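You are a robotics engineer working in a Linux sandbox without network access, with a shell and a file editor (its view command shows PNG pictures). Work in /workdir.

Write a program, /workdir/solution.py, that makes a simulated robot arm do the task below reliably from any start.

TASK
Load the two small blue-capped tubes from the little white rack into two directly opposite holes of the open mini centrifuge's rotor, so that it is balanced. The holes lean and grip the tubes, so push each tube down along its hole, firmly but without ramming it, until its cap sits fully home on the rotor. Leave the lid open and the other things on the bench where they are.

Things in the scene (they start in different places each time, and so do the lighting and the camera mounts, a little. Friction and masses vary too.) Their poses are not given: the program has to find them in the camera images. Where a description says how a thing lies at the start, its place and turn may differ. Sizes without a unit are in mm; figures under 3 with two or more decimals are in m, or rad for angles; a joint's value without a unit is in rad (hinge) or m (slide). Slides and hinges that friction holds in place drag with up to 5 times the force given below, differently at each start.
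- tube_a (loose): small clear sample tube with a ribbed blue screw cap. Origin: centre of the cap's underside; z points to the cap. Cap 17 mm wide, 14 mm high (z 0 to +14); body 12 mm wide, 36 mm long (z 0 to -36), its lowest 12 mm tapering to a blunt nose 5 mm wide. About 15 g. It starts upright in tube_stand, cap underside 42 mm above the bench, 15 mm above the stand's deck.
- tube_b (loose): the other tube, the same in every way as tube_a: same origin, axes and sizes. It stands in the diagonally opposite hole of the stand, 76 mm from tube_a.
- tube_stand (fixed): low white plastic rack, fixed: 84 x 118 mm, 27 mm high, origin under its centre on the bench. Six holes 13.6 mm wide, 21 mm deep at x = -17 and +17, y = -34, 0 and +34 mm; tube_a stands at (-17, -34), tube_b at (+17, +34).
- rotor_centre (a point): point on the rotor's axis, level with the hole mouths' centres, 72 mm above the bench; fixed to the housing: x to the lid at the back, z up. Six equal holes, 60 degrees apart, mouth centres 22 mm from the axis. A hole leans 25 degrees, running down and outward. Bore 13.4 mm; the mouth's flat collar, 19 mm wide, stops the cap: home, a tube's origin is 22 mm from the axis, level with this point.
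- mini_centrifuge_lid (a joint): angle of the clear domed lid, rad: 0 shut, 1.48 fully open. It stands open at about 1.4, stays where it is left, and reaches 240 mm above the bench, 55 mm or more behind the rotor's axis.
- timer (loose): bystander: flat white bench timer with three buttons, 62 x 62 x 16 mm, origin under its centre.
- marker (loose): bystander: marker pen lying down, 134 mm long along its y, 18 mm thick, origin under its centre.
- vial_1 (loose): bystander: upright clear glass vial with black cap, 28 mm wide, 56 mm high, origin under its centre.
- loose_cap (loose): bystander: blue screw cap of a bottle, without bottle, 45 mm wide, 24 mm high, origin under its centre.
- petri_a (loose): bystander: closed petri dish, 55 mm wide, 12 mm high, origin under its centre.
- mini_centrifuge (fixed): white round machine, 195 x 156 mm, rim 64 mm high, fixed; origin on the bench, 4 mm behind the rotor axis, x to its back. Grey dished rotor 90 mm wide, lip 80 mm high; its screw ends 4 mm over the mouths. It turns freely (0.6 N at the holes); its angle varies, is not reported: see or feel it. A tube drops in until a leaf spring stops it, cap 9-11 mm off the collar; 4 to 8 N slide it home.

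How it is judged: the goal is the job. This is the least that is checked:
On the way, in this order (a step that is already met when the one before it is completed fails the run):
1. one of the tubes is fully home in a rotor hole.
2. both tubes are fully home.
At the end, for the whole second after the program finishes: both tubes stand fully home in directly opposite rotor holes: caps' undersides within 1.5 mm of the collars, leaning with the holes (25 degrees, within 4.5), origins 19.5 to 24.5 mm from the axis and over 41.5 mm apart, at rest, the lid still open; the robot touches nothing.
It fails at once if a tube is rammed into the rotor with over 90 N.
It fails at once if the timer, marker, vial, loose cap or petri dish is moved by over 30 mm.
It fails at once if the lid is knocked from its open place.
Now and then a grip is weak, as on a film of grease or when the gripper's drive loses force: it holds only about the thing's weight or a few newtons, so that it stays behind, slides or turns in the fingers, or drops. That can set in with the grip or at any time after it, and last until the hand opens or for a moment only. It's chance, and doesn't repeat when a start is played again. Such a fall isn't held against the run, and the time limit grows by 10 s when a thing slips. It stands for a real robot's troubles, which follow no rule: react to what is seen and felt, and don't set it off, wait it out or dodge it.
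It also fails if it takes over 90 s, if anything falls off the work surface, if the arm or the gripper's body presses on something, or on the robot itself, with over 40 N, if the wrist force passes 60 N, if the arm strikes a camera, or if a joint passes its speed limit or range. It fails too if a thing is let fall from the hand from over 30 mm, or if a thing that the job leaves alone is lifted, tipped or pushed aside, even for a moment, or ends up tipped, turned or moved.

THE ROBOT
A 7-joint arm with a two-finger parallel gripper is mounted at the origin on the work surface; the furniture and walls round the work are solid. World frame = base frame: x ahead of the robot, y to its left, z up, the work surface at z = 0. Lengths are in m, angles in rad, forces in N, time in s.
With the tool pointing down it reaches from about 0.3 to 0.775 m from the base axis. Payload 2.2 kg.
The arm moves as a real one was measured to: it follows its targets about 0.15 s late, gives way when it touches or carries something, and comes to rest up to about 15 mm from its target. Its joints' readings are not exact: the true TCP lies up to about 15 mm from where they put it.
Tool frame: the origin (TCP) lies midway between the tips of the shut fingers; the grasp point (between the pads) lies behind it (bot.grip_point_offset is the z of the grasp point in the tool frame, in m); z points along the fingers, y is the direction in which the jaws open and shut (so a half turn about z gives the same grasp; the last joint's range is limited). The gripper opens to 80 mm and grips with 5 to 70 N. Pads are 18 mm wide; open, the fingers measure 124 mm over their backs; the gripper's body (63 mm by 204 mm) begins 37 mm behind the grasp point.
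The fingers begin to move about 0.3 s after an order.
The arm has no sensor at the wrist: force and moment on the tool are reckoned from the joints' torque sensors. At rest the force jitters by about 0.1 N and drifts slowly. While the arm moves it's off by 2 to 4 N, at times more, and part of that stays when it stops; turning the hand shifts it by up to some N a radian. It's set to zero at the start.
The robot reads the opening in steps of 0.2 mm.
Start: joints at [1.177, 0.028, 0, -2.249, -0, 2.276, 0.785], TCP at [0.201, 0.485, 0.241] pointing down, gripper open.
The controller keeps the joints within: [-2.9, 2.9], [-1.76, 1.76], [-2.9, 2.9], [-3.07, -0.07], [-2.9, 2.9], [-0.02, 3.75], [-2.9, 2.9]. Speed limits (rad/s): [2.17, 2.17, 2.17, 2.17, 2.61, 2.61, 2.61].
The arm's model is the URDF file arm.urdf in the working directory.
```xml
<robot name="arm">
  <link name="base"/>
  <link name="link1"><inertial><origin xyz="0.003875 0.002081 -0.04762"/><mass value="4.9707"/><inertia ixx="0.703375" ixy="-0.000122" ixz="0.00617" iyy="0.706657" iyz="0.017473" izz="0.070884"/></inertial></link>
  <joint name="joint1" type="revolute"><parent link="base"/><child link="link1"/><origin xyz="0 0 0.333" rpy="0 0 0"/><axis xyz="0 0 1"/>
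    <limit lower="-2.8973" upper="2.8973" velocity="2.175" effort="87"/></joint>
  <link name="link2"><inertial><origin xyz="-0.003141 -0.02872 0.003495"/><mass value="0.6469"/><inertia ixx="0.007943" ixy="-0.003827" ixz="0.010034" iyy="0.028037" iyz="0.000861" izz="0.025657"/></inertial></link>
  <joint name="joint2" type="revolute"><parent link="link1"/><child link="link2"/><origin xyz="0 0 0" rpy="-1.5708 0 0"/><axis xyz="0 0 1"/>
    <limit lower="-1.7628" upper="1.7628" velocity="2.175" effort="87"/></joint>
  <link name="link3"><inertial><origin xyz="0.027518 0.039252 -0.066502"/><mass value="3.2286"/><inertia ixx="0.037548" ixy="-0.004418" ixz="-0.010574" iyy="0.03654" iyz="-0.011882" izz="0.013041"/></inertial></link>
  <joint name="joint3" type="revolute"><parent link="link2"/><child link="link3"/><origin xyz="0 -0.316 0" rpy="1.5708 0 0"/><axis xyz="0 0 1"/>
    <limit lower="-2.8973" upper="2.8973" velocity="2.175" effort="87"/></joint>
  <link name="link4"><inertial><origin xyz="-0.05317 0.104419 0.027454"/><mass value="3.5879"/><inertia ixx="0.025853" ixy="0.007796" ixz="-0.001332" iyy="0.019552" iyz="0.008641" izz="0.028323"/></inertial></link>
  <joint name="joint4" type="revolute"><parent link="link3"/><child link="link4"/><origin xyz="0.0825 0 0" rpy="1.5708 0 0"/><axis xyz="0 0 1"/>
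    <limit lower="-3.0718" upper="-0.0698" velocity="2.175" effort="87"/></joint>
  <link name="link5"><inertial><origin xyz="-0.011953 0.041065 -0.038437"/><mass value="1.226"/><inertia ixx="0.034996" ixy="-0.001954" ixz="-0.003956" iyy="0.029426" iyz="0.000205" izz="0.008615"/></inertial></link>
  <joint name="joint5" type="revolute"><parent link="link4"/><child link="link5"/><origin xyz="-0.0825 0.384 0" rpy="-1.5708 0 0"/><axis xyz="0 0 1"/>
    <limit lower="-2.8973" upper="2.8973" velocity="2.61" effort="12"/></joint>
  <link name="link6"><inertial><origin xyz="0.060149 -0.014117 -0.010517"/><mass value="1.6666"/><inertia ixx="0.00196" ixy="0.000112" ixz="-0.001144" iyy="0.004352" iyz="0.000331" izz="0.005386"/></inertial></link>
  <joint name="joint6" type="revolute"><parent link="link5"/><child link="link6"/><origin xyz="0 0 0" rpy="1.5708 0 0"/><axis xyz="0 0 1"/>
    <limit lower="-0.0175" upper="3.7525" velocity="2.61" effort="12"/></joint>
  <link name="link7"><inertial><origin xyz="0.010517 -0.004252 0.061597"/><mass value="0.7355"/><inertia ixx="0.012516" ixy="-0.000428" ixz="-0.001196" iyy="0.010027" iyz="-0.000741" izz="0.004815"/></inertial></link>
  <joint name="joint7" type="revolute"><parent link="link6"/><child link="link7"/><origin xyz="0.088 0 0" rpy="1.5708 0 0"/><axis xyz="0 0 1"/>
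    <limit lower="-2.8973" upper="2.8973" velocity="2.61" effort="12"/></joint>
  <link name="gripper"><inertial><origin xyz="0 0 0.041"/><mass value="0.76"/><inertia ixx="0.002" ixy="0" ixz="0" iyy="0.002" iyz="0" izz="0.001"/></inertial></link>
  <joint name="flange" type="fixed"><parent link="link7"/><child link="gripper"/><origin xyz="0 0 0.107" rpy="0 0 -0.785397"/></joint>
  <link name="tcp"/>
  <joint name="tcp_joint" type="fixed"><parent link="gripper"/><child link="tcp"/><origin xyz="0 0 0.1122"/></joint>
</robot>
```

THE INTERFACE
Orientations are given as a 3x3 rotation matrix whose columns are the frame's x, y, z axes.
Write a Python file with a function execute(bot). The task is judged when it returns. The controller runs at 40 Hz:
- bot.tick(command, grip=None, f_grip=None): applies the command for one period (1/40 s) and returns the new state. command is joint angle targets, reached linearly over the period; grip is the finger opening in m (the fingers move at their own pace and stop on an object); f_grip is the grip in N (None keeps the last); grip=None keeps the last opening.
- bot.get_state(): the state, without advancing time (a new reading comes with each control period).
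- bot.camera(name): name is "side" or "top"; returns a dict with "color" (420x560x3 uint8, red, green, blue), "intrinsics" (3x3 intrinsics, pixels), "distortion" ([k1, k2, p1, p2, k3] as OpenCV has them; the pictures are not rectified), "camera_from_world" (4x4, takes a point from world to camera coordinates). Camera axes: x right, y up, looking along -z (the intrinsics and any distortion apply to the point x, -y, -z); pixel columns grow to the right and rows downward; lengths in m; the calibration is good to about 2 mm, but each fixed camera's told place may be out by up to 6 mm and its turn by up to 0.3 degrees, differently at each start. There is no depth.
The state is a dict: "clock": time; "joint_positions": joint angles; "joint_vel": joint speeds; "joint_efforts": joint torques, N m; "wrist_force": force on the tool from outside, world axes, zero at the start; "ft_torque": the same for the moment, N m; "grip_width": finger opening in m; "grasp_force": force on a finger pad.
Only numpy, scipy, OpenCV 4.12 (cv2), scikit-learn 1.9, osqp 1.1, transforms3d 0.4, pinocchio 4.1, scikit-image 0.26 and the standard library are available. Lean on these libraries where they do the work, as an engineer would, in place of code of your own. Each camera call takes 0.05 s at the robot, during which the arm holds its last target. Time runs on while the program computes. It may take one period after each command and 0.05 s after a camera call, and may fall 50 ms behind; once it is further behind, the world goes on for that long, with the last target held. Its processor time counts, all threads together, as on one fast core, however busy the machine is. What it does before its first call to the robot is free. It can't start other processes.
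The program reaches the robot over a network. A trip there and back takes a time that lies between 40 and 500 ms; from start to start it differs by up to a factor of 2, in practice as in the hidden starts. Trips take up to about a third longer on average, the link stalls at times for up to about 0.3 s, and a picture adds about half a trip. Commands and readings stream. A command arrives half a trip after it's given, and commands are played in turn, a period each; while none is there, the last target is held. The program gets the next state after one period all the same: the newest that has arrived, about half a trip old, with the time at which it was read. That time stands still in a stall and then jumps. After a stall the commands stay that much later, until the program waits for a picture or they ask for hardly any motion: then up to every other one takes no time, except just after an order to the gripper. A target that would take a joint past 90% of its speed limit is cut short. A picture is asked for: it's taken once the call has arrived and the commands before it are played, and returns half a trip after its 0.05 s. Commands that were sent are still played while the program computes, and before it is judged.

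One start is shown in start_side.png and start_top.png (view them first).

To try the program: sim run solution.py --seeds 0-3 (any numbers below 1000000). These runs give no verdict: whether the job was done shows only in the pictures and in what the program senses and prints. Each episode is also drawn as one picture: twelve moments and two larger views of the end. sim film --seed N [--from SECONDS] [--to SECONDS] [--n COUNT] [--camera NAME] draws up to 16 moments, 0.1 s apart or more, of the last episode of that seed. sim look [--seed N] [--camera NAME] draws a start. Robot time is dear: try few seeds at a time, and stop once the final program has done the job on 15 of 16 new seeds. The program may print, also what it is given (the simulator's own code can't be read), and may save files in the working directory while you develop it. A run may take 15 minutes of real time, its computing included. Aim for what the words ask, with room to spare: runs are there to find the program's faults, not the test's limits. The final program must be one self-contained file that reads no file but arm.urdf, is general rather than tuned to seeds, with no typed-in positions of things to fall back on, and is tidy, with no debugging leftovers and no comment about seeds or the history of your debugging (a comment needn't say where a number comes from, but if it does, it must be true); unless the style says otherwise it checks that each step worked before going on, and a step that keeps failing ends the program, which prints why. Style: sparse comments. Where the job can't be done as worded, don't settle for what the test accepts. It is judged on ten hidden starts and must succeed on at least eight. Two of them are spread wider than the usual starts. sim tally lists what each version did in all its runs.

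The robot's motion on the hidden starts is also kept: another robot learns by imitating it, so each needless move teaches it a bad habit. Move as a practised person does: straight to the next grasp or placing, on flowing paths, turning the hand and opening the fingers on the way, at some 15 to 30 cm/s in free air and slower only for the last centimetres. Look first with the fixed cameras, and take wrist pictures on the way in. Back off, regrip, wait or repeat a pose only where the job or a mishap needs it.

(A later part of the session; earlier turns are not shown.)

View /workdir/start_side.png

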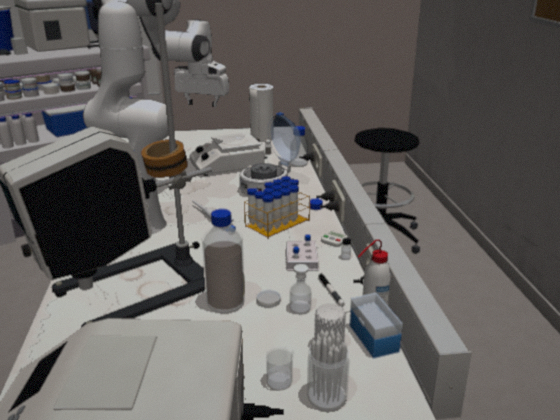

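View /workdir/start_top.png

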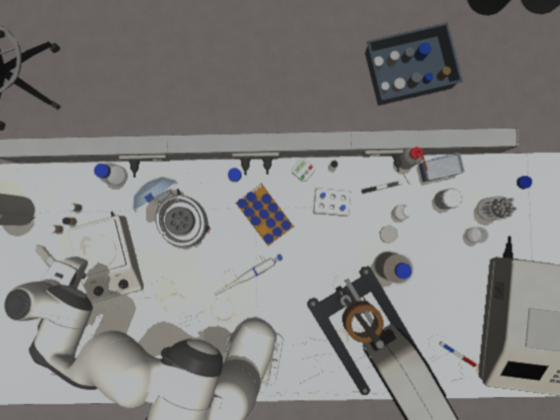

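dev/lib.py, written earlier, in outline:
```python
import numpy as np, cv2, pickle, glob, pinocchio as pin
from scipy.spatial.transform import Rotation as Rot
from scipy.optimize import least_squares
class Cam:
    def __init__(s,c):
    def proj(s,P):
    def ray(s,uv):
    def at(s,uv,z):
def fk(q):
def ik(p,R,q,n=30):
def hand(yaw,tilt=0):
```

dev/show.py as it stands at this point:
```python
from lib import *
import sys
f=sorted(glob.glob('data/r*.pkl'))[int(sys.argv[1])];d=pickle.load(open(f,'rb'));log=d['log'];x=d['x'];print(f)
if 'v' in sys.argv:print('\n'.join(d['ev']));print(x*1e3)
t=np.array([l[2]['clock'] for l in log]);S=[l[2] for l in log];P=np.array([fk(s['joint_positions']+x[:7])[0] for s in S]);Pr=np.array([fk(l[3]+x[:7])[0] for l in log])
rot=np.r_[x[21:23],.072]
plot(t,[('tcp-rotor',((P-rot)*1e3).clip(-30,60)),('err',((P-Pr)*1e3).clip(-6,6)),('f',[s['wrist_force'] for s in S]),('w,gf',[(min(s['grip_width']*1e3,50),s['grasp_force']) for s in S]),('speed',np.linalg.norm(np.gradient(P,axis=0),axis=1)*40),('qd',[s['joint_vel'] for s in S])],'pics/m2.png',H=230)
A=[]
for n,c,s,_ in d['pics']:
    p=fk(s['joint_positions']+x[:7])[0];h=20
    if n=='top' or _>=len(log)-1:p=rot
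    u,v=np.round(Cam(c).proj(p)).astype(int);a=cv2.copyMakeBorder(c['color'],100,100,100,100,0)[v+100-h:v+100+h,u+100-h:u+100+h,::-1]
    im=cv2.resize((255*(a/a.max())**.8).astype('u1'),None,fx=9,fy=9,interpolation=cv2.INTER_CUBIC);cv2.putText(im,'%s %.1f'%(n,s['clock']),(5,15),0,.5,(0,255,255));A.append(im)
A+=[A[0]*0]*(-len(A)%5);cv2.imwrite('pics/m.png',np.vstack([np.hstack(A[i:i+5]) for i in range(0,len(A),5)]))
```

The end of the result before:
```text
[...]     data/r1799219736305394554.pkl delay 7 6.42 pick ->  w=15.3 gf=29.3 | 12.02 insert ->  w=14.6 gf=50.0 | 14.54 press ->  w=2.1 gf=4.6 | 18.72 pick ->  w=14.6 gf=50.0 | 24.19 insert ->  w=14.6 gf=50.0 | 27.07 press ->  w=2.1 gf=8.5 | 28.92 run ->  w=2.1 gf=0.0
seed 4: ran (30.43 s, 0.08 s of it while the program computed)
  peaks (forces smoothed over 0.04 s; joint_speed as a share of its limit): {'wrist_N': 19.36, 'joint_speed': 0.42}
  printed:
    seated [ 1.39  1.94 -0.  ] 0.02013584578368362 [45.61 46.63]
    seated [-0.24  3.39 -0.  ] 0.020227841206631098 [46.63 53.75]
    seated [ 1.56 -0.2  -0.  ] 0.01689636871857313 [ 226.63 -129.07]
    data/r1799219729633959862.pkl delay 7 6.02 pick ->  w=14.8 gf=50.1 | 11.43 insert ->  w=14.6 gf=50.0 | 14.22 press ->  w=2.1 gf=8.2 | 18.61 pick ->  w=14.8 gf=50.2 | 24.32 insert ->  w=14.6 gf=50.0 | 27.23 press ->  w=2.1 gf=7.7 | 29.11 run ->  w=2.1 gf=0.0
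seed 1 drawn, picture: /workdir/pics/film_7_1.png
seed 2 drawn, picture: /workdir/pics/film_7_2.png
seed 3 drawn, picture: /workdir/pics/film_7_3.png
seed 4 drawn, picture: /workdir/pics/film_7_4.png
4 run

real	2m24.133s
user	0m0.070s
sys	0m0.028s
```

```bash
cd /workdir; python3 dev/show.py -2 v; cat > dev/press.py <<'E'
from lib import *
import sys
fs=sorted(glob.glob('data/r*.pkl'))[-int(sys.argv[1]):];rows=[]
for f in fs:
    d=pickle.load(open(f,'rb'));log=d['log'];x=d['x'];rot=np.r_[x[21:23],.072];row=[]
    S=[l[2] for l in log];T=[fk(s['joint_positions']+x[:7]) for s in S];P=np.array([a for a,b in T])-rot;w=np.array([s['grip_width'] for s in S]);Fo=np.array([s['wrist_force'] for s in S])
    from scipy import ndimage
    lab,n=ndimage.label((np.linalg.norm(P,axis=1)<.055))
    for k in list(range(1,n+1))[-2:]:
        im=np.full((300,600,3),255,'u1');I=np.where(lab==k)[0];f0=Fo[I[10:20]].mean(0)
        for z in range(0,50,5):cv2.line(im,(z*12,0),(z*12,300),(220,)*3);cv2.putText(im,str(z),(z*12,295),0,.4,0)
        for z in range(0,30,5):cv2.line(im,(0,270-z*10),(600,270-z*10),(220,)*3)
        for i in I[:np.argmax(Fo[I,2])+3]:
            cv2.line(im,(int(P[i,2]*12e3),int(270-10*np.linalg.norm(Fo[i]-f0))),(int(P[i-1,2]*12e3),int(270-10*np.linalg.norm(Fo[i-1]-f0))),(0,0,255) if w[i]<.01 else (255,0,0) if w[i]<.018 else (0,200,0))
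        cv2.putText(im,f[-10:],(400,20),0,.5,0);row.append(im)
    row+=[np.zeros((300,600,3),'u1')]*(2-len(row))
    for nm in ('top','side'):
        c=[p[1] for p in d['pics'] if p[0]==nm][-1];h=15
        u,v=np.round(Cam(c).proj(rot)).astype(int);a=c['color'][v-h:v+h,u-h:u+h,::-1];row.append(cv2.resize((255*(a/a.max())**.8).astype('u1'),None,fx=10,fy=10,interpolation=cv2.INTER_CUBIC))
    rows.append(np.hstack(row))
cv2.imwrite('pics/m3.png',np.vstack(rows))
E
python3 dev/press.py 5;  OMP_NUM_THREADS=1 python3 dev/learn.py
```

View /workdir/pics/m3.png

View /workdir/pics/m2.png

View /workdir/pics/film_7_3.png

```text
data/r1799219733799438553.pkl
   upd find_rotor [-0.4  -0.35] sd [9.51 9.51] 
   upd find_tubes [-0.13  0.01] sd [9.45 9.45] 
   upd find_tubes [-0.08  0.  ] sd [9.45 9.46] 
   upd see_wrist [-0.2  -2.21] sd [2.64 3.17] 
   upd see_pad [-2.2  -0.15] sd [1.85 2.16] 
0.34 calibrate ->  w=80.6 gf=0.0
4.03 travel -> False w=40.0 gf=0.0
   upd see_wrist [-1.19 -0.51] sd [1.41 1.56] 
   upd see_wrist [0.79 0.25] sd [0.91 0.72] 
   upd see_pad [-0.23 -1.1 ] sd [0.84 0.52] 
4.58 calibrate ->  w=40.0 gf=0.0
   upd pick [0. 0. 0.] sd [0.03 0.03 0.03] 
6.24 pick ->  w=14.8 gf=50.2
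9.69 travel -> False w=15.5 gf=8.5
   upd see_wrist [ 0.11 -0.22] sd [0.25 0.24] 
10.22 calibrate ->  w=15.5 gf=8.5
11.90 insert ->  w=15.5 gf=8.5
14.75 press ->  w=2.1 gf=8.5
18.55 travel -> False w=40.0 gf=0.0
   upd pick [0. 0. 0.] sd [0.03 0.03 0.03] 
19.27 pick ->  w=14.8 gf=50.2
22.99 travel -> False w=14.8 gf=50.0
   upd see_wrist [-0.2   0.17] sd [0.22 0.24] 
   upd see_wrist [-0.12  0.03] sd [0.31 0.28] 
23.53 calibrate ->  w=14.8 gf=50.0
25.21 insert ->  w=14.8 gf=50.0
28.01 press ->  w=1.9 gf=6.4
29.96 run ->  w=2.1 gf=0.0
[   0.985     8.5934    2.9912   -0.2143    6.5197    1.5654    0.2025   -2.4583   -1.0415    0.7292    1.3292   -0.3911    1.39     -0.5236    0.1527   -1.9358
   -0.1497    1.9414   -1.1514   -0.0778   -0.8935  439.4854  259.7198   -0.7801    0.       -7.6296  358.8193 -325.1884   49.      346.1234 -250.1344   49.    ]
0 t0:rotor -0.03,0.01 (0.21) | s1:cap0 -0.05,-0.12 (0.24) | s1:cap1 none | t0:cap0 0.08,-0.07 (0.13) | t0:cap1 -0.02,-0.01 (0.09) | t0:disc 0.03,-0.18 (0.13) | s1:-1 -0.06,-0.21 (0.23) | t2:disc 0.10,0.02 (0.22) | s3:cover -0.03,0.04 (0.20) | s3:-1 0.03,-0.04 (0.22) | t4:disc 0.06,-0.10 (0.20) | s5:cover 0.04,-0.03 (0.20) | t6:disc -0.06,0.01 (0.20) | t8:disc none | s9:-1 0.30,-0.17 (0.29) | t10:disc -0.03,-0.03 (0.19) | s11:cover -0.11,-0.00 (0.17) | t12:disc 0.01,0.00 (0.24) | s13:cover -0.03,0.08 (0.19) | s13:-1 -0.20,-0.02 (0.29) | t14:disc -0.04,0.02 (0.21) | s15:cover 0.05,-0.01 (0.18) | t16:disc -0.02,0.05 (0.19) | s17:cover -0.04,0.01 (0.14) | t18:disc -0.01,0.01 (0.20) | s19:cover -0.02,0.00 (0.18)
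[ 0.8  9.5  1.7 -5.1 14.3 -0.5  3.6 -2.6 -0.4 -0.6  0.9 -0.7  1.8  1.  -0.6 -0.   4.   2.6 -1.4  0.2 -0.4]
1 t0:rotor -0.03,-0.03 (0.23) | s1:cap0 0.17,0.02 (0.20) | s1:cap1 0.02,-0.30 (0.20) | t0:cap0 -0.04,0.19 (0.09) | t0:cap1 0.08,0.06 (0.09) | t0:disc 0.05,-0.06 (0.19) | s1:-1 0.01,0.04 (0.21) | t2:disc 0.00,-0.01 (0.17) | s3:cover -0.09,0.01 (0.28) | t4:disc 0.01,-0.10 (0.18) | s5:cover -0.12,0.07 (0.25) | t6:disc -0.03,-0.12 (0.20) | t8:disc 0.02,0.02 (0.17) | t10:disc -0.12,0.11 (0.18) | s11:cover 0.06,0.05 (0.24) | t12:disc 0.05,0.10 (0.18) | s13:cover -0.04,-0.00 (0.24)
[ 0.3  8.   3.  -8.4 10.1  0.4 -0.2 -0.7  1.4 -1.9 -0.2  2.5 -1.6  1.8 -0.7 -1.3  2.3 -2.5  2.7 -1.4 -1.7]
2 t0:rotor 0.01,0.02 (0.19) | s1:cap0 0.09,-0.26 (0.23) | s1:cap1 0.11,-0.15 (0.24) | t0:cap0 0.11,0.09 (0.12) | t0:cap1 0.01,0.11 (0.13) | t0:disc -0.09,0.02 (0.14) | s1:-1 0.09,-0.20 (0.25) | s2:cover -0.04,0.03 (0.18) | s2:-1 0.07,-0.00 (0.25) | t3:disc -0.11,-0.12 (0.18) | s4:cover -0.00,-0.01 (0.17) | t5:disc 0.12,-0.16 (0.20) | t7:disc 0.23,-0.01 (0.20) | s9:cover -0.04,-0.03 (0.17) | t10:disc 0.05,0.16 (0.17) | s11:cover -0.01,0.07 (0.13)
[-0.2  7.9  5.5 -6.3 11.2  0.9  1.  -3.5 -0.5 -3.3  0.9 -0.2  1.6  0.3 -0.2 -1.3  1.6  4.  -0.1 -2.4 -0.7]
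3 t0:rotor 0.02,-0.00 (0.21) | s1:cap0 0.07,-0.08 (0.24) | s1:cap1 0.08,0.02 (0.21) | t0:cap0 0.03,0.13 (0.09) | t0:cap1 0.01,0.13 (0.10) | t0:disc 0.17,-0.13 (0.16) | s1:-1 -0.23,-0.14 (0.26) | s2:cover -0.02,0.09 (0.22) | s2:-1 0.01,-0.03 (0.29) | t3:disc -0.09,0.00 (0.22) | s4:cover 0.03,0.03 (0.18) | s5:cover -0.03,-0.07 (0.20) | t6:disc 0.20,0.04 (0.24) | t8:disc -0.17,-0.13 (0.24) | s9:cover 0.08,-0.01 (0.16) | t10:disc -0.01,0.10 (0.23) | s11:cover 0.04,-0.01 (0.24)
[-4.   8.6  7.1 -7.5 11.8  3.1 -2.2  2.  -2.4  3.  -1.9  0.4  3.3  0.1 -0.9  2.3  4.4  3.  -2.3 -0.7  1.5]
4 t0:rotor -0.02,0.13 (0.20) | s1:cap0 0.01,-0.05 (0.21) | s1:cap1 -0.02,0.02 (0.17) | t0:cap0 0.01,0.03 (0.09) | t0:cap1 0.01,0.00 (0.11) | t0:disc -0.03,-0.00 (0.15) | s1:-1 0.10,-0.15 (0.26) | t2:disc -0.01,-0.01 (0.19) | s3:cover 0.07,0.03 (0.24) | t4:disc 0.05,-0.00 (0.20) | t7:disc 0.06,-0.02 (0.17) | t9:disc -0.08,-0.13 (0.16) | s10:cover -0.01,0.06 (0.19) | t11:disc 0.05,0.12 (0.18) | s12:cover -0.05,-0.03 (0.19)
[-2.4  7.1  6.7 -7.6 13.   2.7  1.2  2.8 -2.1  1.2 -0.5 -3.9  0.6 -0.4 -2.6  0.1  2.1 -0.8  1.5  0.9 -0.7]
5 t0:rotor 0.01,0.01 (0.21) | s1:cap0 -0.01,-0.04 (0.26) | s1:cap1 none | t0:cap0 -0.04,-0.04 (0.11) | t0:cap1 -0.02,-0.00 (0.09) | t0:disc 0.03,-0.04 (0.13) | s1:-1 0.01,-0.29 (0.23) | t2:disc -0.00,-0.03 (0.16) | s3:cover -0.04,0.07 (0.20) | s3:-1 -0.08,0.29 (0.19) | t4:disc 0.01,-0.01 (0.16) | s5:cover 0.06,0.00 (0.20) | t6:disc -0.01,0.06 (0.15) | s7:cover 0.18,0.03 (0.21) | t8:disc -0.01,0.04 (0.13) | s10:cover -0.16,-0.03 (0.23) | t11:disc -0.04,0.02 (0.21) | s12:cover 0.07,0.05 (0.20)
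[ 1.3  8.2  1.8 -6.3 11.8  1.2  1.5 -3.1 -0.9 -1.3  0.5  0.1  3.2  0.8 -1.8 -0.8  3.1  1.8 -2.2  0.6 -0.8]
[16.4 36.6 -4.  -1.6 23.  -2.7  1.5 52.7  1.5 -1.9]
[88.8 34.2 -0.1 72.6 -7.7 -1.3  0.1 33.3 -1. ]
[  7.7   8.5 -17.4  -1.7]
[44.9 50.2 -1.7]
[0.4438 0.287  0.3984 0.3296 0.1966 0.2016 0.2292 0.266  0.1605 0.172  0.3846 0.0722 0.3207 0.3834 0.193  0.2117 0.2478 0.0688 0.3188 0.3623 0.532  0.3714 0.3141 0.1734
 2.6739 0.0751]
rms [ 1.7551  8.1258  4.7332  6.9796 12.237   1.8918  1.9561  2.6885  1.5797  2.226   0.957   1.8204  2.23    0.8883  1.4362  1.2207  3.0495  2.5706  1.9083  1.3725  1.0335]
```

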